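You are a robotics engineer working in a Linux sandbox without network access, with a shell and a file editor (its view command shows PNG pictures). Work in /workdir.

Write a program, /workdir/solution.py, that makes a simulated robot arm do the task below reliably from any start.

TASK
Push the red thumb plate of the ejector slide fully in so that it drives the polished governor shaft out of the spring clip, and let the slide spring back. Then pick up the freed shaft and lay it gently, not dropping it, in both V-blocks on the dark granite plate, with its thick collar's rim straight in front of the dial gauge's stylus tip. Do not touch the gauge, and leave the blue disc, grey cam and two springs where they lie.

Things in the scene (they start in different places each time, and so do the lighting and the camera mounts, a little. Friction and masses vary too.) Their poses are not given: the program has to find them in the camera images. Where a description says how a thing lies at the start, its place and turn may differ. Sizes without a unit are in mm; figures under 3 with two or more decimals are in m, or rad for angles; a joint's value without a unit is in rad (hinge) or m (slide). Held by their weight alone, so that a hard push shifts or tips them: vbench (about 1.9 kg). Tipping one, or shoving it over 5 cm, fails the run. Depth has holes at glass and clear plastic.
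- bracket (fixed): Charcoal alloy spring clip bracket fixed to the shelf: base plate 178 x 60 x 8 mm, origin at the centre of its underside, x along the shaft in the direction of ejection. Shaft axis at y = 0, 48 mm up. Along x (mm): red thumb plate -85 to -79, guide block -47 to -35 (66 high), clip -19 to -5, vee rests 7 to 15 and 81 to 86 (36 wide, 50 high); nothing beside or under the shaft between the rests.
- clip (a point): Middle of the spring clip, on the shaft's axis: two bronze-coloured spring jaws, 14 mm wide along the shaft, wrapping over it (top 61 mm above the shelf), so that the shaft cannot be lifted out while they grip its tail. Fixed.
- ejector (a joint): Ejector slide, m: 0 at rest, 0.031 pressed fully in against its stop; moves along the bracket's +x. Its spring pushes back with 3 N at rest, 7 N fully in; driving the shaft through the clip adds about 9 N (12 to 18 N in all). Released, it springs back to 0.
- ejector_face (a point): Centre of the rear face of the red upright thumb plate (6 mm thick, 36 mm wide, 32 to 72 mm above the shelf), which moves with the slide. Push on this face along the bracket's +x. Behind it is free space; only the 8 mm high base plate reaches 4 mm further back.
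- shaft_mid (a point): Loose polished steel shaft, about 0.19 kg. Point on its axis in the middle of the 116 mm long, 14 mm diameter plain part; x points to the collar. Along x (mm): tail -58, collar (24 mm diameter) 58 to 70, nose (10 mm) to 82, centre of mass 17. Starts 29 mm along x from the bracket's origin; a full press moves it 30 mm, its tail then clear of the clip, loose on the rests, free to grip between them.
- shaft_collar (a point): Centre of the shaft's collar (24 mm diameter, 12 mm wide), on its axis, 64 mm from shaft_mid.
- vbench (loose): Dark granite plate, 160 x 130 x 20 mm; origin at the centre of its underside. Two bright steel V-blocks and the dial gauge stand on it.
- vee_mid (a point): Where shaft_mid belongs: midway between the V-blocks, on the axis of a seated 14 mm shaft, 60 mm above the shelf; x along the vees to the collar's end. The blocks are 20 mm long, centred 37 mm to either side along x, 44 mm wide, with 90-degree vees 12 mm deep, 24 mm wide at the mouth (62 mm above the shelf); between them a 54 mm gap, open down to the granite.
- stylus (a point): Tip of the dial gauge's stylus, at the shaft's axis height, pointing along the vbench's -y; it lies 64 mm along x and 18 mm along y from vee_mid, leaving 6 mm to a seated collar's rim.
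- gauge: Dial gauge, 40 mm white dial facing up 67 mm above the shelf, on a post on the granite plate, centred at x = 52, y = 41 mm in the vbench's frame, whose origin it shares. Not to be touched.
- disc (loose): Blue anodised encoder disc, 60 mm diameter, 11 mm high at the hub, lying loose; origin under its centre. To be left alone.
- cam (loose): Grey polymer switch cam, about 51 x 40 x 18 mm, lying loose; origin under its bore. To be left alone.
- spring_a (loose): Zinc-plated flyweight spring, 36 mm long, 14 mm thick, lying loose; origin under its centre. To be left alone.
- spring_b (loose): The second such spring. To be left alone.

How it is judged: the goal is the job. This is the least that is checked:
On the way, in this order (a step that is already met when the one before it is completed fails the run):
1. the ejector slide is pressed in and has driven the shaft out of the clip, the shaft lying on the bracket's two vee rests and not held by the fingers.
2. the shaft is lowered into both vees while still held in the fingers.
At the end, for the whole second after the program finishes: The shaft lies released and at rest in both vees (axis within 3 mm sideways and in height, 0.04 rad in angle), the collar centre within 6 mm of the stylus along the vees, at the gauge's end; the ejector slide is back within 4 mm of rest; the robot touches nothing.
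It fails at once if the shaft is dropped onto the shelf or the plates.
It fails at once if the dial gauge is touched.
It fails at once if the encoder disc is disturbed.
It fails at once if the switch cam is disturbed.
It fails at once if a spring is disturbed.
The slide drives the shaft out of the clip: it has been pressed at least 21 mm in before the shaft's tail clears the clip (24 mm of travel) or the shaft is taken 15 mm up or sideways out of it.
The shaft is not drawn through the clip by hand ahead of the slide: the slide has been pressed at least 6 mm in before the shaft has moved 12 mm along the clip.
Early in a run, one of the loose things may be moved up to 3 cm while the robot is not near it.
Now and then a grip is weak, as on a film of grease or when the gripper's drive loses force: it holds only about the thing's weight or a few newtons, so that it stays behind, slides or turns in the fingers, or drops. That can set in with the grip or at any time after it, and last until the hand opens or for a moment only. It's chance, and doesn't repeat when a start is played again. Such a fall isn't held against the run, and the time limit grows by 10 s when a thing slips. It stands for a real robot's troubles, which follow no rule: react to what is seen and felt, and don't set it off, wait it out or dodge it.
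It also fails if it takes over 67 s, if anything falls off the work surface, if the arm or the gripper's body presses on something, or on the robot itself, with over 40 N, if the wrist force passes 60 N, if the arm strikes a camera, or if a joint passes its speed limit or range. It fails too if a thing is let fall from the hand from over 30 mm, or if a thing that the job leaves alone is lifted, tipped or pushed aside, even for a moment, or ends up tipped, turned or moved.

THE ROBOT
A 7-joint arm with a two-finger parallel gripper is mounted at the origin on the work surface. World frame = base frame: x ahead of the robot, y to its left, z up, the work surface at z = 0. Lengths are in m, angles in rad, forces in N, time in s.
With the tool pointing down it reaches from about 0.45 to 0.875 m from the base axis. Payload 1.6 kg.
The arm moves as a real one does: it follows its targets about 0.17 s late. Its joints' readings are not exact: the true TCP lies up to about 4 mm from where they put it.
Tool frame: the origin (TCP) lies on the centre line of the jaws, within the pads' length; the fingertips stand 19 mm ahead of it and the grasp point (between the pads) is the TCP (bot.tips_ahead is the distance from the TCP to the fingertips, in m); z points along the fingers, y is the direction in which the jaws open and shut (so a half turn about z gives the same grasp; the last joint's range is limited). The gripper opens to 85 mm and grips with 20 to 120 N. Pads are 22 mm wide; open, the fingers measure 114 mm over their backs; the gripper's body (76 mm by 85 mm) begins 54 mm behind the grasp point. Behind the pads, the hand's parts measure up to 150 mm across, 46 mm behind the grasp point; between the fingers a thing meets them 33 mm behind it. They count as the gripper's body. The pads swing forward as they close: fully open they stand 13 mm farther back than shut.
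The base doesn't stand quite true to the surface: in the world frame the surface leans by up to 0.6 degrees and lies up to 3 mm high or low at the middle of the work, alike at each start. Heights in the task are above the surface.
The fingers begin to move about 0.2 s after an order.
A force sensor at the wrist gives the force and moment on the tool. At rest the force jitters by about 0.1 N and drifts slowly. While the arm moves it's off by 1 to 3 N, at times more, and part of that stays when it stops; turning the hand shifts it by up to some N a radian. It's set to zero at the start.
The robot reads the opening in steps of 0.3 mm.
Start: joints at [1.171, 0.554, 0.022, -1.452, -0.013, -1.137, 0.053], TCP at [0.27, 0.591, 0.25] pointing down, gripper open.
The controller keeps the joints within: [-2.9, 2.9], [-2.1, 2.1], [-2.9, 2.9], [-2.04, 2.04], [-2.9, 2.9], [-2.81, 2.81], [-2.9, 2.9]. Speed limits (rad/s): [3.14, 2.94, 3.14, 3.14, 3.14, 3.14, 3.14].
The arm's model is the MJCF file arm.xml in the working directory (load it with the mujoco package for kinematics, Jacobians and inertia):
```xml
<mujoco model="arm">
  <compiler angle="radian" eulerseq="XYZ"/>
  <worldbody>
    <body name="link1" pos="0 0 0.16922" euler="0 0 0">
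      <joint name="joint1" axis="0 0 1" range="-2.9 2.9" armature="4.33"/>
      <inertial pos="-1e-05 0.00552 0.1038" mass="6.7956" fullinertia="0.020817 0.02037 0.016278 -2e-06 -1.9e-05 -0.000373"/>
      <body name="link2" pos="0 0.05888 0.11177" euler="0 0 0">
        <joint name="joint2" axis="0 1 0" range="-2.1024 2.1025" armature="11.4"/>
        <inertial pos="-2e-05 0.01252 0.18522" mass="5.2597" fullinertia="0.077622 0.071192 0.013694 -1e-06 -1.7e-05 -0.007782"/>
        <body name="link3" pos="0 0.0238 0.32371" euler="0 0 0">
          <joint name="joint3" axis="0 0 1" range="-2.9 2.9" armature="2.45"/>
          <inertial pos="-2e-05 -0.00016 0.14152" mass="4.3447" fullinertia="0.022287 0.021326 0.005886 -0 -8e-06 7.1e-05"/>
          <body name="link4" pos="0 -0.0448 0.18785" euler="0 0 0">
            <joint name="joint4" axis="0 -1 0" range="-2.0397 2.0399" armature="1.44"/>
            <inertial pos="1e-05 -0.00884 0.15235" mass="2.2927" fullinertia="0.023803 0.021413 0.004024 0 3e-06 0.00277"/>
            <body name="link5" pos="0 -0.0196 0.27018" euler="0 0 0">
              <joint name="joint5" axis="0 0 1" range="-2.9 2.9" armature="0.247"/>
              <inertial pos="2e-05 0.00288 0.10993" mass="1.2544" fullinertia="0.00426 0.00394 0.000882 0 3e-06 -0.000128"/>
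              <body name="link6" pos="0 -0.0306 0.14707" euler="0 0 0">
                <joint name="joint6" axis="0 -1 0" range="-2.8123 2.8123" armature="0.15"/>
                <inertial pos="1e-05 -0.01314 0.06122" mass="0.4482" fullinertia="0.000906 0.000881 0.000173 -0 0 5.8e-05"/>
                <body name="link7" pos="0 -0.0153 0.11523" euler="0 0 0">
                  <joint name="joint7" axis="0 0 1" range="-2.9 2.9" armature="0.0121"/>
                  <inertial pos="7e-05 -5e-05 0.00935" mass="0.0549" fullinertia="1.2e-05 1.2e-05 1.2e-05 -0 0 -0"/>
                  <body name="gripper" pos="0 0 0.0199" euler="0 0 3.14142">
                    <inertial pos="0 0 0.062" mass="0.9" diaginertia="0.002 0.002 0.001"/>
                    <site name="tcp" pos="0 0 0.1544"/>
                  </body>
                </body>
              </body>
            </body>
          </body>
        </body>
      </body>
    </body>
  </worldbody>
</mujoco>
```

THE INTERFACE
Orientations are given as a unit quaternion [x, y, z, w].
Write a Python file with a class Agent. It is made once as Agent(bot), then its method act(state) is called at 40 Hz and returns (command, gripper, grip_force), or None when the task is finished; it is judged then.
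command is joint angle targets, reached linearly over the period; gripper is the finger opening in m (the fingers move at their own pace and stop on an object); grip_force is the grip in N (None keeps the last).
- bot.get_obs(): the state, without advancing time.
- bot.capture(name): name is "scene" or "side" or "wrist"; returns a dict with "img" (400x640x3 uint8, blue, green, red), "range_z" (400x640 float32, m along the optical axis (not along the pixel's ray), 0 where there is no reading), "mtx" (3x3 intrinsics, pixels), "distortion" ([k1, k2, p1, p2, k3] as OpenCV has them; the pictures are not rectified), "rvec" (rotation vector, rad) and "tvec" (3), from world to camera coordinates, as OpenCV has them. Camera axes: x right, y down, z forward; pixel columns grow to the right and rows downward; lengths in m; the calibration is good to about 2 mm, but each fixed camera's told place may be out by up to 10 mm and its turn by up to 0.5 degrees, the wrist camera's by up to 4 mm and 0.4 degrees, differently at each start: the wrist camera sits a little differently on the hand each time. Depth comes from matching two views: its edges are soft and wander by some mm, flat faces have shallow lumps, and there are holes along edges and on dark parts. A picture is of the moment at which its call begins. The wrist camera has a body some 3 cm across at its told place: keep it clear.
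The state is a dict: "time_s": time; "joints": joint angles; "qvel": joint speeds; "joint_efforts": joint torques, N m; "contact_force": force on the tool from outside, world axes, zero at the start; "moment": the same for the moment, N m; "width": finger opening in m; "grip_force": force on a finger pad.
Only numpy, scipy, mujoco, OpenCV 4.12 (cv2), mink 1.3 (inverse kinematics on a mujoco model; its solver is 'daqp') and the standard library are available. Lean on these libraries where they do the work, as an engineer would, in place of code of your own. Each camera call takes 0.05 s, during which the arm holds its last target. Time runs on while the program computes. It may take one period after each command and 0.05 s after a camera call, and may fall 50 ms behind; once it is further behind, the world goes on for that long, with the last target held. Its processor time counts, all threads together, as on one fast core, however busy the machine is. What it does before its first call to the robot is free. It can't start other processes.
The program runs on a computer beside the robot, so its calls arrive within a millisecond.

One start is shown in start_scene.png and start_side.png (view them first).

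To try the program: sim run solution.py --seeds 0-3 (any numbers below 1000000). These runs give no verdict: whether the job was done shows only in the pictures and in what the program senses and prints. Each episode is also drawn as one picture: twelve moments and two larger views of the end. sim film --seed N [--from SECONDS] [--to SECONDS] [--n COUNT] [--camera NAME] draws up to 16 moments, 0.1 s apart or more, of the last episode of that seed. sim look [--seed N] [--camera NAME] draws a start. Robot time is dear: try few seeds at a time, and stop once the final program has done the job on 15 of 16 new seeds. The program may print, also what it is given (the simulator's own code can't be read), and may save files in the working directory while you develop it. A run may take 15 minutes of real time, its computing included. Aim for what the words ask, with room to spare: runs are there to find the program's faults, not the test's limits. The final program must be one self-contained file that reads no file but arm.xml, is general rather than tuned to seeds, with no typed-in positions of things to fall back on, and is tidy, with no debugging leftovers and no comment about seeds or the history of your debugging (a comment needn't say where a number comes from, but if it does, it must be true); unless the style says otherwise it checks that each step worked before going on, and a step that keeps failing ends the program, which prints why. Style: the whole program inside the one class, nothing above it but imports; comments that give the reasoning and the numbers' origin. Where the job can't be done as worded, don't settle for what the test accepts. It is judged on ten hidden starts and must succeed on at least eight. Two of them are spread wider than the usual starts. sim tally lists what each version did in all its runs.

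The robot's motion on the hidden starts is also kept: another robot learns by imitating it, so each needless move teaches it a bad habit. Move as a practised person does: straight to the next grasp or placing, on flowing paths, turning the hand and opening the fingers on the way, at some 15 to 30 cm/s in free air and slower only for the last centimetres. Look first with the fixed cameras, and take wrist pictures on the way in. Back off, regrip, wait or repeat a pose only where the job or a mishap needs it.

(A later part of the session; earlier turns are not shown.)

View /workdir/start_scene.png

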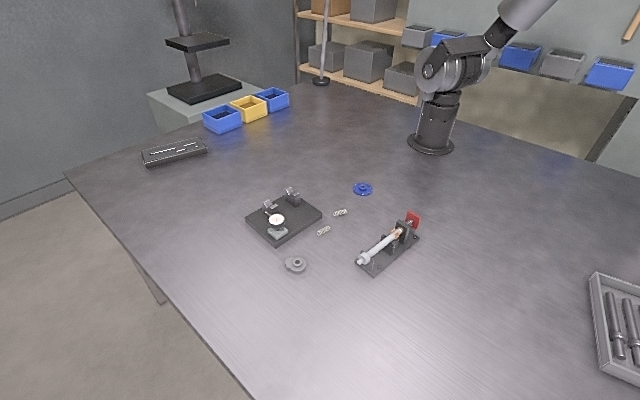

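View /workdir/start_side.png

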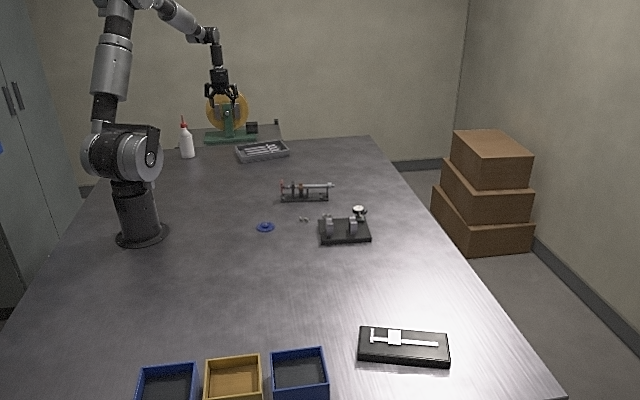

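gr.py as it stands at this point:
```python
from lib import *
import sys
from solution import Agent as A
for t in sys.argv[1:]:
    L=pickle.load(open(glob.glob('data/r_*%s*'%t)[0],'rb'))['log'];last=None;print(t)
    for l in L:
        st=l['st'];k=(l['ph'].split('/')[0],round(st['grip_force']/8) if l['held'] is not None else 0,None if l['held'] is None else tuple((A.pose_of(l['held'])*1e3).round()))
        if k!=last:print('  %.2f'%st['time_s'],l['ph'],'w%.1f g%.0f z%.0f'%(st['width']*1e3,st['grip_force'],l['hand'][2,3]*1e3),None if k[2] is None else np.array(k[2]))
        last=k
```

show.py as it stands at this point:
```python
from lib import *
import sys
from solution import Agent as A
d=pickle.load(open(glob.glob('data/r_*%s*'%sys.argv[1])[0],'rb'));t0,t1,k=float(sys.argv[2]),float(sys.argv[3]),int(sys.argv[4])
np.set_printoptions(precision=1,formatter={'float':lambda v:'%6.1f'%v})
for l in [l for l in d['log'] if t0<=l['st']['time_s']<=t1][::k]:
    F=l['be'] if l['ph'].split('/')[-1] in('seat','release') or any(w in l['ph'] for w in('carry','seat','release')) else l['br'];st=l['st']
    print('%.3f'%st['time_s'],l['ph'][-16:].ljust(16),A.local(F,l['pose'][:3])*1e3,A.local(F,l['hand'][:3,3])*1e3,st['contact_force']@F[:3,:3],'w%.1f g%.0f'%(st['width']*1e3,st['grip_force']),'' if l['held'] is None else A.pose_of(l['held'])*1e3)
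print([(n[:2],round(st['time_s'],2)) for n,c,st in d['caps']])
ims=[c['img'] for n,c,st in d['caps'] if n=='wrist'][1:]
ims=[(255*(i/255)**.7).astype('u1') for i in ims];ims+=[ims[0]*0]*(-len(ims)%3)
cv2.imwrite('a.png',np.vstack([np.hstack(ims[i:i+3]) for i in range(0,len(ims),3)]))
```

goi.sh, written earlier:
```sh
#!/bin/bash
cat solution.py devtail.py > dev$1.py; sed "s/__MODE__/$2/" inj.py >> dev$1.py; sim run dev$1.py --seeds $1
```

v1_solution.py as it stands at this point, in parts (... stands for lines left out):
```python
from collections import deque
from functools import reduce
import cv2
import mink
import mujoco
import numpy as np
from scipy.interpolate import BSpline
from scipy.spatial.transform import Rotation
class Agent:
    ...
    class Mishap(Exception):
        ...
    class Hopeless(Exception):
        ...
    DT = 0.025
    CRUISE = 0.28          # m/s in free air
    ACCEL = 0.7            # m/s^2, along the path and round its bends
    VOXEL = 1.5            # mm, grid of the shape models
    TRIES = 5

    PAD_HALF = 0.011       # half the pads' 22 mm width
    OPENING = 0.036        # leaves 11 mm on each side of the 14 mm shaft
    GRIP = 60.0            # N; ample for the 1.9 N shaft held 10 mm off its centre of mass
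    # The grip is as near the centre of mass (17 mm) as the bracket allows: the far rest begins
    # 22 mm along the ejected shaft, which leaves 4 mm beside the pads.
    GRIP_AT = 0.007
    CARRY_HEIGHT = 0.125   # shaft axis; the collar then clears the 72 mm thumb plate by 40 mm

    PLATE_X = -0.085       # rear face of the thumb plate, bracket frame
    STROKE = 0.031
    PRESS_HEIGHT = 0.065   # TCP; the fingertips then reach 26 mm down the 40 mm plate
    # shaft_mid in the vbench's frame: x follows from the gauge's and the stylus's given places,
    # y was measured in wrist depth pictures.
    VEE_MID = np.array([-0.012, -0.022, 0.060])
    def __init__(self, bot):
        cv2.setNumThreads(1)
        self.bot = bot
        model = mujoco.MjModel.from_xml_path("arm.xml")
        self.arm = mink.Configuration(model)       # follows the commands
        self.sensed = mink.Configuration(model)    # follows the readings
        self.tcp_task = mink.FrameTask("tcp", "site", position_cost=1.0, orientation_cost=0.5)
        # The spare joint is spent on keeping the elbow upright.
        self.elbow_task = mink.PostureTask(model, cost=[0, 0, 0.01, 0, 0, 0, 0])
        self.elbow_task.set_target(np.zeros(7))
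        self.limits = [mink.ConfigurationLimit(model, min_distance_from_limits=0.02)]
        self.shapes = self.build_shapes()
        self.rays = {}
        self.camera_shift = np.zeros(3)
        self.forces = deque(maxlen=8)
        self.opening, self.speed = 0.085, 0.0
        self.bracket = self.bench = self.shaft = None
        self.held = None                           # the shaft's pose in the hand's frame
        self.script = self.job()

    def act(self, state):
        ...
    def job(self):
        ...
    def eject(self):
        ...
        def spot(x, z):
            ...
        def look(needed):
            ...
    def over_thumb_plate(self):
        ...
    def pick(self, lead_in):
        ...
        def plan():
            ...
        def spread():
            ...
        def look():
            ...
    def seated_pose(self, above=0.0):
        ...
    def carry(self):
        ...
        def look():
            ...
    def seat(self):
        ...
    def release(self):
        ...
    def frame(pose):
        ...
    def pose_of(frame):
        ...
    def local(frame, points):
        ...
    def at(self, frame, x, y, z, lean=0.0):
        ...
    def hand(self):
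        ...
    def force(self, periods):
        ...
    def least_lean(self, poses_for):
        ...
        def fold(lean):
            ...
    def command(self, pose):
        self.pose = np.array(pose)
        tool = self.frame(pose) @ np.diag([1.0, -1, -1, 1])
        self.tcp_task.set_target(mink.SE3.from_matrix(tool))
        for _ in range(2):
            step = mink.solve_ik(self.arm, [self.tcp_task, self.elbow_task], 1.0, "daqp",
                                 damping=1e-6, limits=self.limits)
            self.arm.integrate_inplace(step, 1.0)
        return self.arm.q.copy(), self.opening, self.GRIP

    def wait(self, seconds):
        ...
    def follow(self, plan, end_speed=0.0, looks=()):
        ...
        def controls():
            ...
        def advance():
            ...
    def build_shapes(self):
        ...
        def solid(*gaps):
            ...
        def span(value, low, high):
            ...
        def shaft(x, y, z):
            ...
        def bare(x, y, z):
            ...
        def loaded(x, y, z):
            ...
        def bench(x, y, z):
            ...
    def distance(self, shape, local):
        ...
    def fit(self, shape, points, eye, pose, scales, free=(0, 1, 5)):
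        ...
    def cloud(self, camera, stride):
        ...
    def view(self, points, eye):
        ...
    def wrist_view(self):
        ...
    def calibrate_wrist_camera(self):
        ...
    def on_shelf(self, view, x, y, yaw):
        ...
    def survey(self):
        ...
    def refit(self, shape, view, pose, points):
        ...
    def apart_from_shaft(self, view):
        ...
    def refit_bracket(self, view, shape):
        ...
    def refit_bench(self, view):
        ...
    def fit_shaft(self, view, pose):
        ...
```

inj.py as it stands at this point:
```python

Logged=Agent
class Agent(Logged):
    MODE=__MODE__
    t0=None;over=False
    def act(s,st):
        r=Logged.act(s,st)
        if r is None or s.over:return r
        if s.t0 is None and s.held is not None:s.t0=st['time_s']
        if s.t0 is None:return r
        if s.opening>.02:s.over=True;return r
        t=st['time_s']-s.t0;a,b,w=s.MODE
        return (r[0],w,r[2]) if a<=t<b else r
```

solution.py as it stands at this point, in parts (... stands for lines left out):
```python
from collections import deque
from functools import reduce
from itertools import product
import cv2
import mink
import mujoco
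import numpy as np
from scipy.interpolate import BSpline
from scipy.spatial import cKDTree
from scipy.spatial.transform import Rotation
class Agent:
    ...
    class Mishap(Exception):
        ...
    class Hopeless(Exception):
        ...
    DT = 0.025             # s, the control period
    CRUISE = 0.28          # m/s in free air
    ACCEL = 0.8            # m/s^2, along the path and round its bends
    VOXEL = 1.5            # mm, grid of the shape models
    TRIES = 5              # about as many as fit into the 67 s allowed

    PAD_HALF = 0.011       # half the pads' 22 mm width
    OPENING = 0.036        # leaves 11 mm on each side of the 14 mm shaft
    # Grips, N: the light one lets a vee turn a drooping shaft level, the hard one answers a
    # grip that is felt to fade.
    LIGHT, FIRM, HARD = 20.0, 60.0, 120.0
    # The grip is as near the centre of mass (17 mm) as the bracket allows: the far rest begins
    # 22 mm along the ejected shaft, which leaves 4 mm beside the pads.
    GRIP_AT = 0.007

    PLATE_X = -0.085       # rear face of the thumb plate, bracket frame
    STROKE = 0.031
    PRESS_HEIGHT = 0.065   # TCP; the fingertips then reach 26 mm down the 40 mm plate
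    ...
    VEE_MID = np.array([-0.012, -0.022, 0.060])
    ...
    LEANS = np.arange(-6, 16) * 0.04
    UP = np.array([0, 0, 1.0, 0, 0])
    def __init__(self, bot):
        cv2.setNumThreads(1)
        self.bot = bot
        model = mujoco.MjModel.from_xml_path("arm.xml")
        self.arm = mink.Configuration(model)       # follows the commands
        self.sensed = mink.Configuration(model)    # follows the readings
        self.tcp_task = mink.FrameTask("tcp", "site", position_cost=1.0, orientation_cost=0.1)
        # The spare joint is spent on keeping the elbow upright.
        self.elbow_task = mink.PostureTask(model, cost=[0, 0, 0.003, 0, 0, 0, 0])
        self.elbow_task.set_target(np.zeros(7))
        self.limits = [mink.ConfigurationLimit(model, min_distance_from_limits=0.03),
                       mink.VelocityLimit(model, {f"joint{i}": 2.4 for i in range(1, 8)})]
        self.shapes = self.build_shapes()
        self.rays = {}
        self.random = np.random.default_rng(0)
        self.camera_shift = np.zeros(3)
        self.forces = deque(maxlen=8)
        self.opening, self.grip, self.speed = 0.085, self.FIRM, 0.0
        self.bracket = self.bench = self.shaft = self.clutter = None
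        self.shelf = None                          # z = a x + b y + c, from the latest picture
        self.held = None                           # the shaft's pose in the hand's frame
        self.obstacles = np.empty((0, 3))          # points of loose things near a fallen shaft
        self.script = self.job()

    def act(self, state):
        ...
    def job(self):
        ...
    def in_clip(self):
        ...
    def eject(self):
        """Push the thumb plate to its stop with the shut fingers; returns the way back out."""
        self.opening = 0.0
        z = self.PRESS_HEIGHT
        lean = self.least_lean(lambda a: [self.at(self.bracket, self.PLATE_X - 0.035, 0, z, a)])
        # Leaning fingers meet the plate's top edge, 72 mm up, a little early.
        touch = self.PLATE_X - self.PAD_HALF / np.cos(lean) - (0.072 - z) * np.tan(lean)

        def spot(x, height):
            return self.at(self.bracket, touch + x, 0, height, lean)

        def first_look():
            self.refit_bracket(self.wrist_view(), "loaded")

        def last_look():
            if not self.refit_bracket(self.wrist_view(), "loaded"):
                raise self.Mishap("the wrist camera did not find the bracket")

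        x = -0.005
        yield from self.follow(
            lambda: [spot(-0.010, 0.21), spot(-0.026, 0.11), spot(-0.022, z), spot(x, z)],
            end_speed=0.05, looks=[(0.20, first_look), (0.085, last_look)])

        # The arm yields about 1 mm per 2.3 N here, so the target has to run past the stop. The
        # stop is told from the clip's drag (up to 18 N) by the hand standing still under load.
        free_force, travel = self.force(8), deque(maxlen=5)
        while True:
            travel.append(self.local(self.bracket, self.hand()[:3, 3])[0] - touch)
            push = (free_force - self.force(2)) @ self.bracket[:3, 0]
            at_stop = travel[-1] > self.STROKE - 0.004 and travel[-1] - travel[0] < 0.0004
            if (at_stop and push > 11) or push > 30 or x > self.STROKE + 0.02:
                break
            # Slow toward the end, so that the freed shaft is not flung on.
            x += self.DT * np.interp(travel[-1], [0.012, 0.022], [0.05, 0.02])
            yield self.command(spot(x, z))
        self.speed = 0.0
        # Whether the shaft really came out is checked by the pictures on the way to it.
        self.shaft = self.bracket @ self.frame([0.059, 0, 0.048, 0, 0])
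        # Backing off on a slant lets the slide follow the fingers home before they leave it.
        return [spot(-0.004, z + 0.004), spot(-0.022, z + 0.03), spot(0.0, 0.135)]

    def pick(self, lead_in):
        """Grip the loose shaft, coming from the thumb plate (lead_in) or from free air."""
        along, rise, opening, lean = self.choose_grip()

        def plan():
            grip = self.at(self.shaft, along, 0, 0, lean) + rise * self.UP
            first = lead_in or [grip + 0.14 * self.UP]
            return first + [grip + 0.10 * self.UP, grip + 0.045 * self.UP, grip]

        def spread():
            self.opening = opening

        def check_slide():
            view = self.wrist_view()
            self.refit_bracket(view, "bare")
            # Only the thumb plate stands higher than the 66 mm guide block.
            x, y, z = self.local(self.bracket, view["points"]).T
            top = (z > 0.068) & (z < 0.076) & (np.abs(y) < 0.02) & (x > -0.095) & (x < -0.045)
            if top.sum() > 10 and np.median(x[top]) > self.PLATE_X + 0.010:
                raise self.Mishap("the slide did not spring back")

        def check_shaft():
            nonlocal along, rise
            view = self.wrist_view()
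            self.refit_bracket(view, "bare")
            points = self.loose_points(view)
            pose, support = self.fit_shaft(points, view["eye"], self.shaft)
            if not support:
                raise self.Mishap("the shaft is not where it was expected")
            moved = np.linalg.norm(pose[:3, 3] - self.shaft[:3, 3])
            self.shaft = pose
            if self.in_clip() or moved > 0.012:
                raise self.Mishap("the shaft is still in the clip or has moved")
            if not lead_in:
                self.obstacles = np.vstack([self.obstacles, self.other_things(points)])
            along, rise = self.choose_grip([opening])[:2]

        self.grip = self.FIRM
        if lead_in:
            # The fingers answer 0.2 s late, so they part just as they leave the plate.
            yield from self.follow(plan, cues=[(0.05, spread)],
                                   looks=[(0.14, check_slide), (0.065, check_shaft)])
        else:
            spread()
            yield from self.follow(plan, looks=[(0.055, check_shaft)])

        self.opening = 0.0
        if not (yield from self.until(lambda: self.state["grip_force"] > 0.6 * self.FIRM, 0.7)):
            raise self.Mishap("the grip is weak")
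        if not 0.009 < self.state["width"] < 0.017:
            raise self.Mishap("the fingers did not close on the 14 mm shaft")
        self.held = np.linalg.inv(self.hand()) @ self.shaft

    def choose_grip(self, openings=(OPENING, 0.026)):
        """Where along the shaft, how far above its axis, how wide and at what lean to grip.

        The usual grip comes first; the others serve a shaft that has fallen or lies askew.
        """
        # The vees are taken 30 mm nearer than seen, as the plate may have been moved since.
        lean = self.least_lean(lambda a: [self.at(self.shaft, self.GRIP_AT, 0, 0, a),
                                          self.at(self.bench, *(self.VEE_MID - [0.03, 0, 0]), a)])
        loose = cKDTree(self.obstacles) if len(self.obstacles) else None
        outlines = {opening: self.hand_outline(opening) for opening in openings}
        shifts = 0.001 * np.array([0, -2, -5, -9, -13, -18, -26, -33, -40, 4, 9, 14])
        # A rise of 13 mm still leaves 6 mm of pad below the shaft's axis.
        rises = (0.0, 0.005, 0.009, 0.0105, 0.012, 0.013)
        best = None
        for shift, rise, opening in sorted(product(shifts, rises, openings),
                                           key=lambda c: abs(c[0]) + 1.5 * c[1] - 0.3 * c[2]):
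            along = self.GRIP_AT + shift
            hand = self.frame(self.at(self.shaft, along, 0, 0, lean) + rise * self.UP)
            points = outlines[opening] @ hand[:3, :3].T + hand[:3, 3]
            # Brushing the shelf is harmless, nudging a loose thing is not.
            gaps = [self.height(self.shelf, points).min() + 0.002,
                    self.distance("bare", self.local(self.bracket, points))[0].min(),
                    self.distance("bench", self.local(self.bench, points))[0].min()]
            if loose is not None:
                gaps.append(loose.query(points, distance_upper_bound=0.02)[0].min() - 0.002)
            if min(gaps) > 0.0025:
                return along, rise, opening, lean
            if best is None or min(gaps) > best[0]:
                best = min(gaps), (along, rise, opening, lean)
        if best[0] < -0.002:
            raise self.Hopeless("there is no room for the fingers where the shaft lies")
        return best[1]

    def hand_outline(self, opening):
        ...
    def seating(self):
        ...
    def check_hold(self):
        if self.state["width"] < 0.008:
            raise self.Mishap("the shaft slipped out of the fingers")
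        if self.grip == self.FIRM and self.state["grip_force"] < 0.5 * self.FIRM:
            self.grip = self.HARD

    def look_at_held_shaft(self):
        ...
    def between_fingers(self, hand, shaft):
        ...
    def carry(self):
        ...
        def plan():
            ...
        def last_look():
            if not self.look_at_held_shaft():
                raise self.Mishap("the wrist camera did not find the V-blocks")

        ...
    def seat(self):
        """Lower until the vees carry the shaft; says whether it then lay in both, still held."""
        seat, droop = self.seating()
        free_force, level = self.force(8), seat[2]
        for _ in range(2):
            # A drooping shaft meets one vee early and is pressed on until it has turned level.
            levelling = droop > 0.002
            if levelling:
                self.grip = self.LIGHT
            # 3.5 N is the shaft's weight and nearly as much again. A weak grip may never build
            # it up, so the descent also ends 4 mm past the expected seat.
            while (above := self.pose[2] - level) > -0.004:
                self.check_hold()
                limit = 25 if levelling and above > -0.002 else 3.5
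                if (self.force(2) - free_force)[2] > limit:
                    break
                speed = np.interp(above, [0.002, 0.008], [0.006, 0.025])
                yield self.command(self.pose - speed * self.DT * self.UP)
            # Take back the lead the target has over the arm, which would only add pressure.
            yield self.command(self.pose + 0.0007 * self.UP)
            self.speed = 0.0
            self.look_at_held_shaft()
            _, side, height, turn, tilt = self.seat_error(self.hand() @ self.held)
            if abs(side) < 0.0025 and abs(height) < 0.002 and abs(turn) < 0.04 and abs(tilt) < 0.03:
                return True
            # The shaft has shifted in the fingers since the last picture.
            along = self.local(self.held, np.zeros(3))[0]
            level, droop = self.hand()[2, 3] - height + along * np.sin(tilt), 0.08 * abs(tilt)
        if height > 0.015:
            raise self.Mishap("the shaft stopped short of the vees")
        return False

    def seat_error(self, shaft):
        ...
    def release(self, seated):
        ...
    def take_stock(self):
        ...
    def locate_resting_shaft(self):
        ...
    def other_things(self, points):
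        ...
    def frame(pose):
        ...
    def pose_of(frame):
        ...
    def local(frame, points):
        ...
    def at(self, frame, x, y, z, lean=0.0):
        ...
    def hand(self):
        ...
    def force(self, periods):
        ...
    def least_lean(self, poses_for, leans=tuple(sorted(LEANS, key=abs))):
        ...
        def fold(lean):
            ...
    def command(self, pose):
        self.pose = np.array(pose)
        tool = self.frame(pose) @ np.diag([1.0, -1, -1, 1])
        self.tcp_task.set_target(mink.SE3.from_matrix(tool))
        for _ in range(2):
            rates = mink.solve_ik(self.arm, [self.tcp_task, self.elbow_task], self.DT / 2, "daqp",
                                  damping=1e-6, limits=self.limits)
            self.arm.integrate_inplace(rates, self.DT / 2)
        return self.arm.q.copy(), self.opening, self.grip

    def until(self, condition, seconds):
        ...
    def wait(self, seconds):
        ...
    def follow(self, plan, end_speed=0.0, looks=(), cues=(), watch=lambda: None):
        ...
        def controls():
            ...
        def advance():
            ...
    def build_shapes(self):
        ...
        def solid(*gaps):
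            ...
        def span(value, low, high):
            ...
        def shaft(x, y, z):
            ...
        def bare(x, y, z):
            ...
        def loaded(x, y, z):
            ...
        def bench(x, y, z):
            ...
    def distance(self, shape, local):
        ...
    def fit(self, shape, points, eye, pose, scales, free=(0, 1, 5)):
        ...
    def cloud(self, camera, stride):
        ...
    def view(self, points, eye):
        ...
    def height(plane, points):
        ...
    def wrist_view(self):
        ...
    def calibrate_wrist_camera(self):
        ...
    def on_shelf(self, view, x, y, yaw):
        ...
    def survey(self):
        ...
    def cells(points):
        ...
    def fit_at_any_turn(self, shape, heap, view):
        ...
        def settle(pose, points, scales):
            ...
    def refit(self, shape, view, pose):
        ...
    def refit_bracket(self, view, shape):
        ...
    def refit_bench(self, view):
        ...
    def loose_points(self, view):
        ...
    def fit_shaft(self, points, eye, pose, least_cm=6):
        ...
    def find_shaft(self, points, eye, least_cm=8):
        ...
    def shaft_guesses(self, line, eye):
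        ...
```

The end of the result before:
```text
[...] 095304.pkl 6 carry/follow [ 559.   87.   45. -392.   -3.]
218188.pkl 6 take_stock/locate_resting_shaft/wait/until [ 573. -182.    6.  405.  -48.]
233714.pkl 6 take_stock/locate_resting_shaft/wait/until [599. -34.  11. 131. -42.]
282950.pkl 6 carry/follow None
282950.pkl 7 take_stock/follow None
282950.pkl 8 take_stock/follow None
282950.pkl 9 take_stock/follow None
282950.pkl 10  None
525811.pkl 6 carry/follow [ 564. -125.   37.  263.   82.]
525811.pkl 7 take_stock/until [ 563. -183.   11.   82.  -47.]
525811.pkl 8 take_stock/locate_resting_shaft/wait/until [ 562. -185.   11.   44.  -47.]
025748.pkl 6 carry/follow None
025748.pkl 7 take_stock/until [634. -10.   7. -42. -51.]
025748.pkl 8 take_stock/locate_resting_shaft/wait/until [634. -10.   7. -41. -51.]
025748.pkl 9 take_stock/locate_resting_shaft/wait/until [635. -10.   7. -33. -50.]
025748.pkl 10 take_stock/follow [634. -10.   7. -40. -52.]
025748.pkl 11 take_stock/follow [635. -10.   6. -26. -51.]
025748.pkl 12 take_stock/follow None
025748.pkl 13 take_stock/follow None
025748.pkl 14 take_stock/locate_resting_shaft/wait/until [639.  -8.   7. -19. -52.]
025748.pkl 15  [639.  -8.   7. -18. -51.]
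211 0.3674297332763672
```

```bash
cd /workdir; cat > goj.sh <<'E'
#!/bin/bash
cat solution.py devtail.py > dev$1.py; sed "s/__MODE__/$2;GRIP_AT=$3/" inj.py >> dev$1.py; sim run dev$1.py --seeds $1
E
chmod +x goj.sh; (./goi.sh 33 "(0.5,9,0.01395)" & ./goj.sh 40 "(0.6,9,0.01378)" -0.008 & ./goj.sh 41 "(0.6,0.85,0.01385)" -0.008 & ./goj.sh 42 "(1.9,2.15,0.01385)" -0.008; wait) | grep -v -e drawn -e '1 run'
```

```text
seed 42: ran (14.45 s, 0.15 s of it while the program computed)
  peaks (forces smoothed over 0.04 s; joint_speed as a share of its limit): {'wrist_N': 26.47, 'joint_speed': 0.29}
  printed:
    At 9.3 s: the hand ran into something
    Done: the collar is -0.9 mm from the stylus along the vees, the axis -0.4 mm sideways and -0.0 mm high.
    log 15842555321 t 13.1
seed 40: ran (16.13 s, 0.13 s of it while the program computed)
  peaks (forces smoothed over 0.04 s; joint_speed as a share of its limit): {'wrist_N': 20.96, 'joint_speed': 0.22}
  printed:
    Done: the collar is -0.9 mm from the stylus along the vees, the axis +0.7 mm sideways and -0.2 mm high.
    log 15842511741 t 14.8
seed 33: ran (18.15 s, 0.25 s of it while the program computed)
  peaks (forces smoothed over 0.04 s; joint_speed as a share of its limit): {'wrist_N': 20.79, 'joint_speed': 0.19}
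  printed:
    At 9.4 s: the shaft is not seen in the fingers
    Done: the collar is +1.2 mm from the stylus along the vees, the axis +1.0 mm sideways and -0.1 mm high.
    log 15842581428 t 16.8
seed 41: ran (25.69 s, 0.12 s of it while the program computed)
  peaks (forces smoothed over 0.04 s; joint_speed as a share of its limit): {'wrist_N': 36.17, 'joint_speed': 0.2}
  printed:
    At 10.7 s: the shaft stopped short of the vees
    At 14.4 s: the shaft stopped short of the vees
    At 17.8 s: the shaft stopped short of the vees
    At 21.4 s: the shaft stopped short of the vees
    At 24.3 s: the shaft stopped short of the vees
    Gave up at 24.3 s: 5 tries failed, the last because the shaft stopped short of the vees
    log 15842542108 t 24.3
```

```bash
cd /workdir; python3 gr.py 555321 511741 542108;  python3 show.py 555321 8.5 9.8 3;python3 show.py 511741 10.5 14 5; python3 show.py 542108 8.5 11 3; python3 - <<'E'
import cv2
a=cv2.imread('a.png');cv2.imwrite('a.png',a[400:1200])
E
sim film --seed 41 --from 9 --to 10.8 --n 6 --camera side
```

View /workdir/a.png

```text
555321
  0.00 eject/follow w85.5 g0 z250 None
  4.42 pick/follow w-0.0 g7 z64 None
  6.83 carry/follow w12.0 g59 z48 [ 8. -0. -1. -0.  1.]
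  8.18 carry/follow w12.0 g58 z154 [ 8.  0. -1. -2.  7.]
  8.57 carry/follow w12.0 g58 z145 [ 7.  0. -1. -5. 10.]
  8.95 carry/follow w12.0 g58 z121 [ 8.  0. -1. -4.  8.]
  9.03 carry/follow w13.7 g2 z110 [ 8.  0. -1. -4.  8.]
  9.25 carry/follow w12.0 g56 z79 [ 8.  0. -1. -4.  8.]
  9.28 carry/follow w10.6 g118 z77 [ 8.  0. -1. -4.  8.]
  9.35 take_stock/follow w10.3 g118 z72 [ 8.  0. -1. -4.  8.]
  10.35 carry/follow w10.3 g117 z139 [  9.   0.  -5.  -6. 261.]
  10.88 carry/follow w10.3 g117 z119 [  9.   0.  -5.  -3. 259.]
  11.32 seat w10.3 g117 z71 [  9.   0.  -5.  -3. 259.]
  11.95 seat w10.3 g118 z63 [  9.   0.  -5.  -0. 266.]
  12.03 release/until w10.3 g118 z62 None
  13.10  w36.0 g0 z129 None
511741
  0.00 eject/follow w85.5 g0 z250 None
  5.73 pick/follow w-0.0 g7 z63 None
  8.13 carry/follow w12.3 g60 z46 [   8.    0.    0.    0. -119.]
  8.16 carry/follow w12.0 g58 z46 [   8.    0.    0.    0. -119.]
  8.98 carry/follow w13.4 g12 z133 [   8.    0.    0.    0. -119.]
  9.01 carry/follow w13.7 g5 z134 [   8.    0.    0.    0. -119.]
  9.03 carry/follow w13.7 g4 z136 [   8.    0.    0.    0. -119.]
  9.48 carry/follow w13.7 g4 z144 [  7.   0.  -9.  12. 710.]
  9.88 carry/follow w13.7 g4 z187 [  7.   1.  -9.   3. 710.]
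  10.26 carry/follow w13.7 g4 z172 [  7.   1.  -9.   1. 710.]
  10.71 seat w13.7 g4 z119 [  7.   1.  -9.   1. 710.]
  10.78 seat w13.7 g4 z116 [  7.   1.  -9.   1. 710.]
  11.66 seat w13.7 g4 z94 [  7.   1.  -9.   1. 710.]
  12.16 seat w13.7 g4 z81 [  7.   1.  -9.   1. 710.]
  13.46 seat w13.7 g4 z59 [  7.   1.  -9.   1. 710.]
  13.73 release/until w13.7 g4 z58 None
  14.78  w36.0 g0 z123 None
542108
  0.00 eject/follow w85.5 g0 z250 None
  3.97 pick/follow w-0.0 g7 z67 None
  6.42 carry/follow w12.0 g56 z51 [ 8. -0. -1. -0.  1.]
  7.24 carry/follow w13.4 g12 z140 [ 8. -0. -1. -0.  1.]
  7.27 carry/follow w13.7 g3 z142 [ 8. -0. -1. -0.  1.]
  7.49 carry/follow w12.0 g58 z150 [ 8. -0. -1. -0.  1.]
  7.52 carry/follow w10.6 g117 z151 [ 8. -0. -1. -0.  1.]
  7.74 carry/follow w10.6 g117 z154 [  5.   0. -12.  -5. 937.]
  8.14 carry/follow w10.6 g117 z193 [  5.   0. -11. -13. 935.]
  8.52 carry/follow w10.6 g117 z177 [  5.  -0. -11.   5. 936.]
  8.97 seat w10.6 g117 z124 [  5.  -0. -11.   5. 936.]
  10.59 seat w10.6 g119 z90 [  5.  -0. -11.   4. 896.]
  10.67 take_stock/follow w10.6 g119 z89 [  6.   0. -11. -10. 897.]
  11.64 carry/follow w10.6 g117 z139 [  5.   0. -11. -18. 944.]
  12.14 carry/follow w10.6 g117 z155 [  5.   0. -11. -11. 942.]
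  12.79 seat w10.6 g117 z123 [  5.   0. -11. -11. 942.]
  14.29 seat w10.6 g118 z92 [  5.   0. -11.   2. 891.]
  14.37 take_stock/follow w10.6 g118 z91 [  6.   0. -11.   1. 891.]
  15.32 carry/follow w10.6 g117 z139 [  5.   0. -12. -21. 937.]
  15.79 carry/follow w10.6 g117 z155 [  5.   0. -11. -18. 939.]
  16.29 seat w10.6 g117 z121 [  5.   0. -11. -18. 939.]
  17.77 seat w10.6 g118 z92 [  6.   0. -11. -12. 893.]
  17.84 take_stock/follow w10.6 g118 z91 [  5.   0. -11.  -8. 883.]
  18.79 carry/follow w10.6 g117 z139 [  5.   0. -11.  -7. 939.]
  19.29 carry/follow w10.6 g117 z158 [  5.  -0. -11.   1. 936.]
  19.77 seat w10.6 g117 z126 [  5.  -0. -11.   1. 936.]
  21.37 seat w10.6 g118 z92 [  6.   0. -11.  -7. 893.]
  21.44 take_stock/follow w10.6 g118 z91 [  5.   0. -11.  -4. 891.]
  22.39 carry/follow w10.6 g117 z139 [  5.   0. -11. -12. 938.]
  23.44 carry/follow w10.6 g117 z191 [  5.   0. -11. -16. 940.]
  23.89 seat w10.6 g117 z131 [  5.   0. -11. -16. 940.]
  24.27 seat w10.6 g119 z124 [  5.  -0. -11. -10. 899.]
  24.34  w10.6 g119 z123 [  5.   0. -11. -27. 891.]
8.500 carry/follow     [  34.3   27.1  140.0] [  68.5   68.3  149.5] [   0.5   -0.8   -2.3] w12.0 g58 [   8.1    0.3   -0.8   -2.2    7.4]
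8.575 carry/follow     [  11.5    5.2  132.9] [  54.2   51.1  146.1] [  -0.4    0.4   -2.8] w12.0 g58 [   7.1    0.4   -0.8   -5.1   10.1]
8.700 carry/follow     [   0.8   -5.4  127.2] [  30.9   24.1  140.8] [  -0.4   -0.6   -0.5] w12.0 g58 [   7.1    0.4   -0.8   -5.1   10.1]
8.775 carry/follow     [  -7.9  -13.3  119.4] [  18.5   10.7  137.1] [  -0.6   -1.5   -2.3] w12.0 g58 [   7.1    0.4   -0.8   -5.1   10.1]
8.850 carry/follow     [ -13.9  -18.5  109.4] [   7.1   -1.1  132.0] [  -1.0   -1.4   -1.5] w12.0 g58 [   7.1    0.4   -0.8   -5.1   10.1]
8.925 carry/follow     [ -17.8  -21.7   93.4] [  -2.4  -10.3  125.2] [   0.2   -1.0   -1.5] w12.0 g58 [   7.1    0.4   -0.8   -5.1   10.1]
9.050 carry/follow     [ -19.7  -22.1   80.3] [ -13.9  -19.4  107.8] [   0.5   -2.5   -1.0] w13.7 g2 [   8.0    0.3   -0.8   -3.7    8.5]
9.125 carry/follow     [ -19.9  -22.3   73.2] [ -17.2  -21.2   96.4] [   1.1   -1.9   -1.8] w13.7 g2 [   8.0    0.3   -0.8   -3.7    8.5]
9.200 carry/follow     [ -20.0  -22.4   68.2] [ -18.4  -22.1   85.9] [   0.2   -2.1   -1.0] w13.7 g3 [   8.0    0.3   -0.8   -3.7    8.5]
9.275 carry/follow     [ -20.0  -22.4   65.1] [ -18.4  -22.8   77.8] [   0.2    0.5   18.0] w10.6 g118 [   8.0    0.3   -0.8   -3.7    8.5]
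9.350 ake_stock/follow [-122.0 -382.3   66.4] [-119.4 -383.1   74.6] [   0.8    4.0   20.2] w10.3 g118 [   8.0    0.3   -0.8   -3.7    8.5]
9.425 ake_stock/follow [-122.0 -382.3   70.9] [-119.3 -383.3   71.6] [  -2.7    1.7   26.9] w10.3 g119 [   8.0    0.3   -0.8   -3.7    8.5]
9.500 ake_stock/follow [-121.9 -382.3   79.9] [-119.2 -383.2   70.4] [   1.2    3.9   21.5] w10.3 g118 [   8.0    0.3   -0.8   -3.7    8.5]
9.575 ake_stock/follow [-121.7 -382.4   93.4] [-119.0 -383.0   71.7] [   5.9    2.8   12.8] w10.3 g117 [   8.0    0.3   -0.8   -3.7    8.5]
9.650 ake_stock/follow [-121.6 -382.4  106.8] [-120.2 -382.1   76.6] [   0.7   -3.9   -1.5] w10.3 g117 [   8.0    0.3   -0.8   -3.7    8.5]
9.725 ake_stock/follow [-121.5 -382.4  118.0] [-122.8 -380.0   85.5] [  -0.7   -0.7   -2.4] w10.3 g117 [   8.0    0.3   -0.8   -3.7    8.5]
9.800 ake_stock/follow [-121.4 -382.4  127.0] [-122.3 -380.2   98.2] [  -0.0   -0.6   -2.1] w10.3 g117 [   8.0    0.3   -0.8   -3.7    8.5]
[('wr', 0.0), ('sc', 0.0), ('wr', 2.2), ('wr', 2.67), ('wr', 5.45), ('wr', 5.83), ('wr', 8.18), ('wr', 8.57), ('wr', 8.95), ('wr', 10.35), ('wr', 10.88), ('wr', 11.95), ('wr', 12.03), ('wr', 13.1)]
10.508 carry/follow     [ -20.9  -22.2  121.2] [ -20.0  -20.9  141.0] [  -0.3   -0.4   -1.9] w13.7 g4 [   6.7    0.6   -8.7    0.9  710.4]
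10.633 carry/follow     [ -21.0  -22.3  117.2] [ -21.0  -21.2  127.5] [   0.1   -0.0   -2.0] w13.7 g4 [   6.7    0.6   -8.7    0.9  710.4]
10.758 seat             [ -21.0  -22.3  115.0] [ -21.3  -21.5  120.0] [  -0.0    0.1   -2.1] w13.7 g4 [   6.7    0.6   -8.7    0.9  710.4]
10.883 seat             [ -21.0  -22.3  111.9] [ -21.2  -21.6  117.1] [   0.3   -1.9   -0.2] w13.7 g5 [   6.7    0.6   -8.7    0.9  710.4]
11.008 seat             [ -21.0  -22.3  108.7] [ -20.8  -21.4  114.2] [   1.0   -1.3   -0.2] w13.7 g5 [   6.7    0.6   -8.7    0.9  710.4]
11.133 seat             [ -21.1  -22.3  105.6] [ -21.1  -21.6  110.6] [   0.7   -0.9   -1.1] w13.7 g4 [   6.7    0.6   -8.7    0.9  710.4]
11.258 seat             [ -21.1  -22.4  102.5] [ -21.2  -21.9  107.2] [   0.8   -0.9   -1.0] w13.7 g4 [   6.7    0.6   -8.7    0.9  710.4]
11.383 seat             [ -21.1  -22.4   99.4] [ -21.1  -22.1  104.0] [   1.1   -0.6   -0.9] w13.7 g5 [   6.7    0.6   -8.7    0.9  710.4]
11.508 seat             [ -21.1  -22.4   96.2] [ -21.1  -22.3  100.8] [   0.6   -0.9   -0.6] w13.7 g4 [   6.7    0.6   -8.7    0.9  710.4]
11.633 seat             [ -21.1  -22.4   93.1] [ -21.1  -22.3   97.7] [   0.2   -0.6   -1.0] w13.7 g4 [   6.7    0.6   -8.7    0.9  710.4]
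11.758 seat             [ -21.1  -22.4   90.0] [ -20.6  -22.0   94.7] [   1.4   -0.8   -1.4] w13.7 g4 [   6.7    0.6   -8.7    0.9  710.4]
11.883 seat             [ -21.1  -22.4   86.9] [ -20.8  -22.1   91.5] [   1.4   -0.1   -1.1] w13.7 g4 [   6.7    0.6   -8.7    0.9  710.4]
12.008 seat             [ -21.2  -22.4   83.7] [ -21.2  -22.3   88.3] [   1.0   -1.0   -0.8] w13.7 g4 [   6.7    0.6   -8.7    0.9  710.4]
12.133 seat             [ -21.2  -22.5   80.6] [ -21.6  -22.6   85.1] [   0.4   -1.2   -0.3] w13.7 g4 [   6.7    0.6   -8.7    0.9  710.4]
12.258 seat             [ -21.2  -22.5   77.5] [ -21.4  -22.5   82.0] [   0.7   -1.0   -0.2] w13.7 g4 [   6.7    0.6   -8.7    0.9  710.4]
12.383 seat             [ -21.2  -22.5   74.4] [ -21.4  -22.5   78.9] [   0.7   -1.5   -0.4] w13.7 g4 [   6.7    0.6   -8.7    0.9  710.4]
12.508 seat             [ -21.2  -22.5   71.2] [ -21.3  -22.5   75.8] [   0.8   -1.0   -0.4] w13.7 g4 [   6.7    0.6   -8.7    0.9  710.4]
12.633 seat             [ -21.2  -22.5   68.2] [ -21.3  -22.5   72.7] [   0.4   -1.3   -0.3] w13.7 g4 [   6.7    0.6   -8.7    0.9  710.4]
12.758 seat             [ -21.2  -22.5   66.0] [ -21.3  -22.5   69.6] [   0.0   -1.5    0.2] w13.7 g4 [   6.7    0.6   -8.7    0.9  710.4]
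12.883 seat             [ -21.2  -22.5   64.6] [ -21.4  -22.5   67.0] [   0.1   -1.2   -0.3] w13.7 g4 [   6.7    0.6   -8.7    0.9  710.4]
13.008 seat             [ -21.2  -22.6   63.7] [ -21.3  -22.5   65.3] [   0.4   -1.2   -0.3] w13.7 g4 [   6.7    0.6   -8.7    0.9  710.4]
13.133 seat             [ -21.2  -22.6   62.9] [ -21.3  -22.5   64.1] [  -0.2   -1.1   -0.9] w13.7 g5 [   6.7    0.6   -8.7    0.9  710.4]
13.258 seat             [ -21.2  -22.6   62.2] [ -21.3  -22.5   63.3] [  -0.5   -1.5   -0.7] w13.7 g5 [   6.7    0.6   -8.7    0.9  710.4]
13.383 seat             [ -21.2  -22.6   61.4] [ -21.2  -22.7   62.6] [  -0.2   -2.2    1.5] w13.7 g4 [   6.7    0.6   -8.7    0.9  710.4]
13.508 seat             [ -21.2  -22.6   60.7] [ -21.1  -23.0   62.0] [  -0.4   -3.3    4.0] w13.7 g4 [   6.7    0.6   -8.7    0.9  710.4]
13.633 seat             [ -21.3  -22.6   59.9] [ -20.9  -23.1   61.4] [  -0.8   -3.5    6.2] w13.7 g4 [   6.7    0.6   -8.7    0.9  710.4]
13.808 release/until    [ -21.1  -21.6   61.0] [ -20.6  -22.1   61.3] [  -0.4   -3.7    6.3] w13.7 g4 
13.933 release/until    [ -21.1  -21.6   61.0] [ -20.6  -22.1   61.3] [  -0.4   -3.6    6.5] w13.7 g4 
[('wr', 0.0), ('sc', 0.0), ('wr', 3.43), ('wr', 3.93), ('wr', 6.76), ('wr', 7.13), ('wr', 9.48), ('wr', 9.88), ('wr', 10.26), ('wr', 13.73), ('wr', 14.78)]
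8.517 carry/follow     [ -22.9  -21.7  138.1] [ -20.2   -7.0  174.0] [  -0.1    0.0   -1.1] w10.6 g117 [   4.8   -0.0  -11.5    5.2  936.1]
8.642 carry/follow     [ -22.4  -22.0  129.7] [ -22.3  -18.6  156.2] [   1.0   -0.6   -2.2] w10.6 g117 [   4.8   -0.0  -11.5    5.2  936.1]
8.717 carry/follow     [ -22.2  -22.0  123.5] [ -22.6  -21.1  145.2] [   0.8   -1.5   -1.5] w10.6 g117 [   4.8   -0.0  -11.5    5.2  936.1]
8.792 carry/follow     [ -22.1  -22.0  119.4] [ -22.6  -21.8  135.2] [   0.0   -0.9   -1.6] w10.6 g117 [   4.8   -0.0  -11.5    5.2  936.1]
8.867 carry/follow     [ -22.0  -22.0  117.2] [ -22.6  -22.0  127.3] [   0.4   -0.2   -1.6] w10.6 g117 [   4.8   -0.0  -11.5    5.2  936.1]
8.942 carry/follow     [ -22.0  -22.0  116.6] [ -22.6  -22.2  121.9] [   0.7    0.3   -1.6] w10.6 g117 [   4.8   -0.0  -11.5    5.2  936.1]
9.017 seat             [ -22.0  -22.0  114.7] [ -22.4  -22.2  119.0] [   0.3    2.4    1.3] w10.6 g117 [   4.8   -0.0  -11.5    5.2  936.1]
9.092 seat             [ -22.0  -22.0  112.8] [ -21.6  -22.2  117.9] [   2.0    2.9    1.7] w10.6 g117 [   4.8   -0.0  -11.5    5.2  936.1]
9.167 seat             [ -22.0  -22.0  110.9] [ -20.7  -22.3  117.0] [   2.0    3.2    2.6] w10.6 g117 [   4.8   -0.0  -11.5    5.2  936.1]
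9.242 seat             [ -22.0  -22.0  109.1] [ -20.2  -22.2  115.5] [   3.1    4.1    4.6] w10.6 g117 [   4.8   -0.0  -11.5    5.2  936.1]
9.317 seat             [ -22.0  -22.0  107.2] [ -19.6  -22.2  113.9] [   3.8    4.6    7.0] w10.6 g117 [   4.8   -0.0  -11.5    5.2  936.1]
9.392 seat             [ -22.0  -22.0  105.3] [ -18.7  -22.3  112.4] [   4.5    3.6    8.6] w10.6 g117 [   4.8   -0.0  -11.5    5.2  936.1]
9.467 seat             [ -22.1  -22.0  103.4] [ -18.0  -22.6  111.1] [   4.9    3.8   10.6] w10.6 g117 [   4.8   -0.0  -11.5    5.2  936.1]
9.542 seat             [ -22.1  -22.0  101.6] [ -17.3  -22.9  109.7] [   5.9    4.1   11.4] w10.6 g117 [   4.8   -0.0  -11.5    5.2  936.1]
9.617 seat             [ -22.1  -22.0   99.7] [ -16.6  -23.2  108.4] [   7.1    2.7   12.3] w10.6 g117 [   4.8   -0.0  -11.5    5.2  936.1]
9.692 seat             [ -22.1  -22.0   97.8] [ -16.0  -23.6  106.8] [   9.4   -2.0    5.0] w10.6 g117 [   4.8   -0.0  -11.5    5.2  936.1]
9.767 seat             [ -22.1  -22.0   95.9] [ -18.4  -22.8  103.2] [   6.0   -0.0   -0.5] w10.6 g117 [   4.8   -0.0  -11.5    5.2  936.1]
9.842 seat             [ -22.1  -22.0   94.1] [ -20.3  -22.3   99.9] [   2.9   -1.5    5.8] w10.6 g117 [   4.8   -0.0  -11.5    5.2  936.1]
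9.917 seat             [ -22.1  -22.0   92.2] [ -19.5  -22.5   98.5] [   4.5    0.7    8.6] w10.6 g117 [   4.8   -0.0  -11.5    5.2  936.1]
9.992 seat             [ -22.1  -22.0   90.3] [ -18.7  -22.6   97.3] [   5.3    1.1   11.1] w10.6 g118 [   4.8   -0.0  -11.5    5.2  936.1]
10.067 seat             [ -22.1  -22.0   88.4] [ -17.9  -22.8   96.1] [   6.0    2.3   13.2] w10.6 g118 [   4.8   -0.0  -11.5    5.2  936.1]
10.142 seat             [ -22.1  -22.0   86.6] [ -17.1  -22.9   94.8] [   6.9    4.1   15.8] w10.6 g118 [   4.8   -0.0  -11.5    5.2  936.1]
10.217 seat             [ -22.1  -22.0   84.7] [ -16.3  -23.2   93.6] [   7.0    3.3   16.7] w10.6 g118 [   4.8   -0.0  -11.5    5.2  936.1]
10.292 seat             [ -22.1  -22.0   82.8] [ -15.6  -23.6   92.2] [   7.7    2.8   18.2] w10.6 g118 [   4.8   -0.0  -11.5    5.2  936.1]
10.367 seat             [ -22.1  -22.0   80.9] [ -14.9  -23.8   90.9] [   8.3    2.9   20.2] w10.6 g118 [   4.8   -0.0  -11.5    5.2  936.1]
10.442 seat             [ -22.1  -22.0   79.1] [ -14.1  -24.1   89.6] [   8.3    2.5   21.9] w10.6 g118 [   4.8   -0.0  -11.5    5.2  936.1]
10.517 seat             [ -22.1  -22.0   77.2] [ -13.4  -24.4   88.2] [   9.3    1.8   23.1] w10.6 g118 [   4.8   -0.0  -11.5    5.2  936.1]
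10.592 seat             [  -9.8  -21.5   78.1] [  -0.3  -23.7   87.0] [  10.0    1.7   24.7] w10.6 g119 [   5.4   -0.1  -11.1    4.5  896.4]
10.767 ake_stock/follow [  37.6 -402.9   80.4] [  46.8 -407.6   84.4] [   9.7   -2.6   24.2] w10.6 g119 [   5.6    0.3  -11.1   -9.6  896.7]
10.842 ake_stock/follow [  37.6 -402.9   87.9] [  46.7 -407.6   84.3] [   9.8   -3.2   23.2] w10.6 g119 [   5.6    0.3  -11.1   -9.6  896.7]
10.917 ake_stock/follow [  37.6 -403.0   99.8] [  45.6 -406.9   84.9] [   8.7   -5.8   12.1] w10.6 g118 [   5.6    0.3  -11.1   -9.6  896.7]
10.992 ake_stock/follow [  37.6 -403.0  111.1] [  40.8 -404.1   86.8] [   2.3   -2.6    0.3] w10.6 g117 [   5.6    0.3  -11.1   -9.6  896.7]
[('wr', 0.0), ('sc', 0.0), ('wr', 1.69), ('wr', 2.17), ('wr', 5.07), ('wr', 5.42), ('wr', 7.74), ('wr', 8.14), ('wr', 8.52), ('wr', 10.59), ('wr', 10.67), ('wr', 11.64), ('wr', 12.14), ('wr', 14.29), ('wr', 14.37), ('wr', 15.32), ('wr', 15.79), ('wr', 17.77), ('wr', 17.84), ('wr', 18.79), ('wr', 19.29), ('wr', 21.37), ('wr', 21.44), ('wr', 22.39), ('wr', 23.44), ('wr', 24.27), ('wr', 24.34)]
picture: /workdir/pics/part_0_41.png
```

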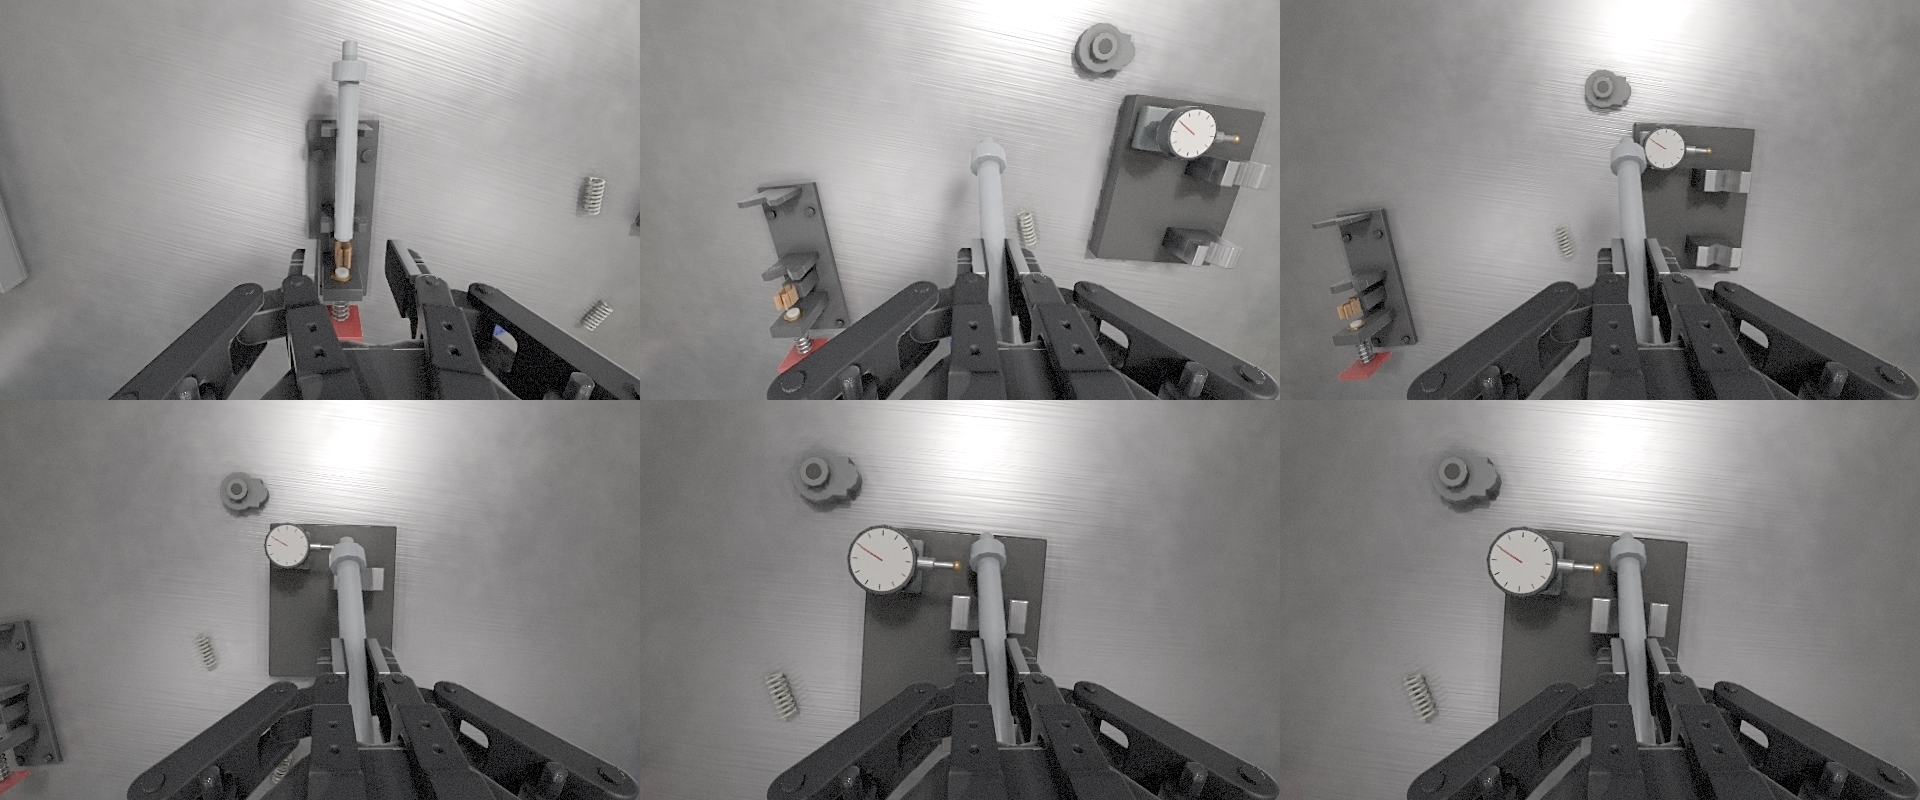

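```bash
cd /workdir; python3 - <<'E'
s=open('solution.py').read()
def rep(a,b):
    global s
    assert s.count(a)==1,a;s=s.replace(a,b)
def between(a,b,new):
    global s
    i=s.index(a);j=s.index(b,i) if b else len(s);s=s[:i]+new+s[j:]
between("    # Grips, N:","    # The grip is as near",'''    GRIP = 60.0            # N; ample for the 1.9 N shaft held 10 mm off its centre of mass
    # Ordering less force does not relax shut fingers, but ordering an opening does: at this one
    # the pads were measured to press on the shaft with about 7 N.
    LOOSE = 0.0136
''')
rep("self.opening, self.grip, self.speed = 0.085, self.FIRM, 0.0","self.opening, self.speed = 0.085, 0.0")
rep("        self.grip = self.FIRM\n","")
rep('''        self.opening = 0.0
        if not (yield from self.until(lambda: self.state["grip_force"] > 0.6 * self.FIRM, 0.7)):
''','''        if not (yield from self.tighten()):
''')
rep('''    def choose_grip(''','''    def tighten(self):
        """Shut the fingers; says whether the grip built up."""
        self.opening = 0.0
        return (yield from self.until(lambda: self.state["grip_force"] > 0.6 * self.GRIP, 0.7))

    def choose_grip(''')
rep('''        if self.grip == self.FIRM and self.state["grip_force"] < 0.5 * self.FIRM:
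            self.grip = self.HARD
''','')
between("            # A drooping shaft meets","            self.look_at_held_shaft()\n            _, side",'''            # 3.5 N is the shaft's weight and nearly as much again. A weak grip may never build
            # it up, so the descent also ends 4 mm past the expected seat.
            while (above := self.pose[2] - level) > -0.004:
                self.check_hold()
                load = (self.force(2) - free_force)[2]
                # A drooping shaft meets one vee early. It is pressed on, with the fingers
                # eased if it resists, until it has turned level between them.
                levelling = droop > 0.002 and above > -0.002
                if load > (25 if levelling else 3.5):
                    break
                if load > 5:
                    self.opening = self.LOOSE
                speed = np.interp(above, [0.002, 0.008], [0.006, 0.025])
                yield self.command(self.pose - speed * self.DT * self.UP)
            # Take back the lead the target has over the arm, which would only add pressure.
            yield self.command(self.pose + 0.0007 * self.UP)
            self.speed = 0.0
            if self.opening:
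                yield from self.tighten()
''')
rep("self.opening, self.grip\n","self.opening, self.GRIP\n")
open('solution.py','w').write(s)
E
grep -n "FIRM\|LIGHT\|self.grip\b" solution.py
sed -i 's/return (r\[0\],w,r\[2\]) if a<=t<b else r/return (r[0],max(w,r[1]),r[2]) if a<=t<b else r/' inj.py
(./goj.sh 41 "(0.6,0.85,0.01385)" -0.008 & ./goj.sh 43 "(0.6,0.85,0.01388)" 0.002 & ./goj.sh 44 "(0.7,0.88,0.01385)" -0.008 & ./goi.sh 45 "(1.75,2.2,0.018)"; wait) | grep -v -e drawn -e '1 run'
```

```text
seed 41: ran (14.56 s, 0.11 s of it while the program computed)
  peaks (forces smoothed over 0.04 s; joint_speed as a share of its limit): {'wrist_N': 18.19, 'joint_speed': 0.17}
  printed:
    Done: the collar is +2.6 mm from the stylus along the vees, the axis -1.0 mm sideways and -0.2 mm high.
    log 15960582128 t 13.2
seed 44: ran (15.33 s, 0.11 s of it while the program computed)
  peaks (forces smoothed over 0.04 s; joint_speed as a share of its limit): {'wrist_N': 30.7, 'joint_speed': 0.26}
  printed:
    Done: the collar is +3.1 mm from the stylus along the vees, the axis +0.6 mm sideways and -0.1 mm high.
    log 15960869323 t 14.0
seed 45: ran (21.67 s, 0.12 s of it while the program computed)
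  peaks (forces smoothed over 0.04 s; joint_speed as a share of its limit): {'wrist_N': 18.05, 'joint_speed': 0.21}
  printed:
    At 8.4 s: the shaft is not seen in the fingers
    At 15.1 s: the shaft was not laid properly in the vees
    Done: the collar is -0.3 mm from the stylus along the vees, the axis +0.3 mm sideways and -0.3 mm high.
    log 15960640729 t 20.3
seed 43: ran (20.91 s, 0.13 s of it while the program computed)
  peaks (forces smoothed over 0.04 s; joint_speed as a share of its limit): {'wrist_N': 28.97, 'joint_speed': 0.31}
  printed:
    At 13.5 s: the shaft was not laid properly in the vees
    Done: the collar is +0.7 mm from the stylus along the vees, the axis -0.6 mm sideways and -0.3 mm high.
    log 15960677716 t 19.6
```

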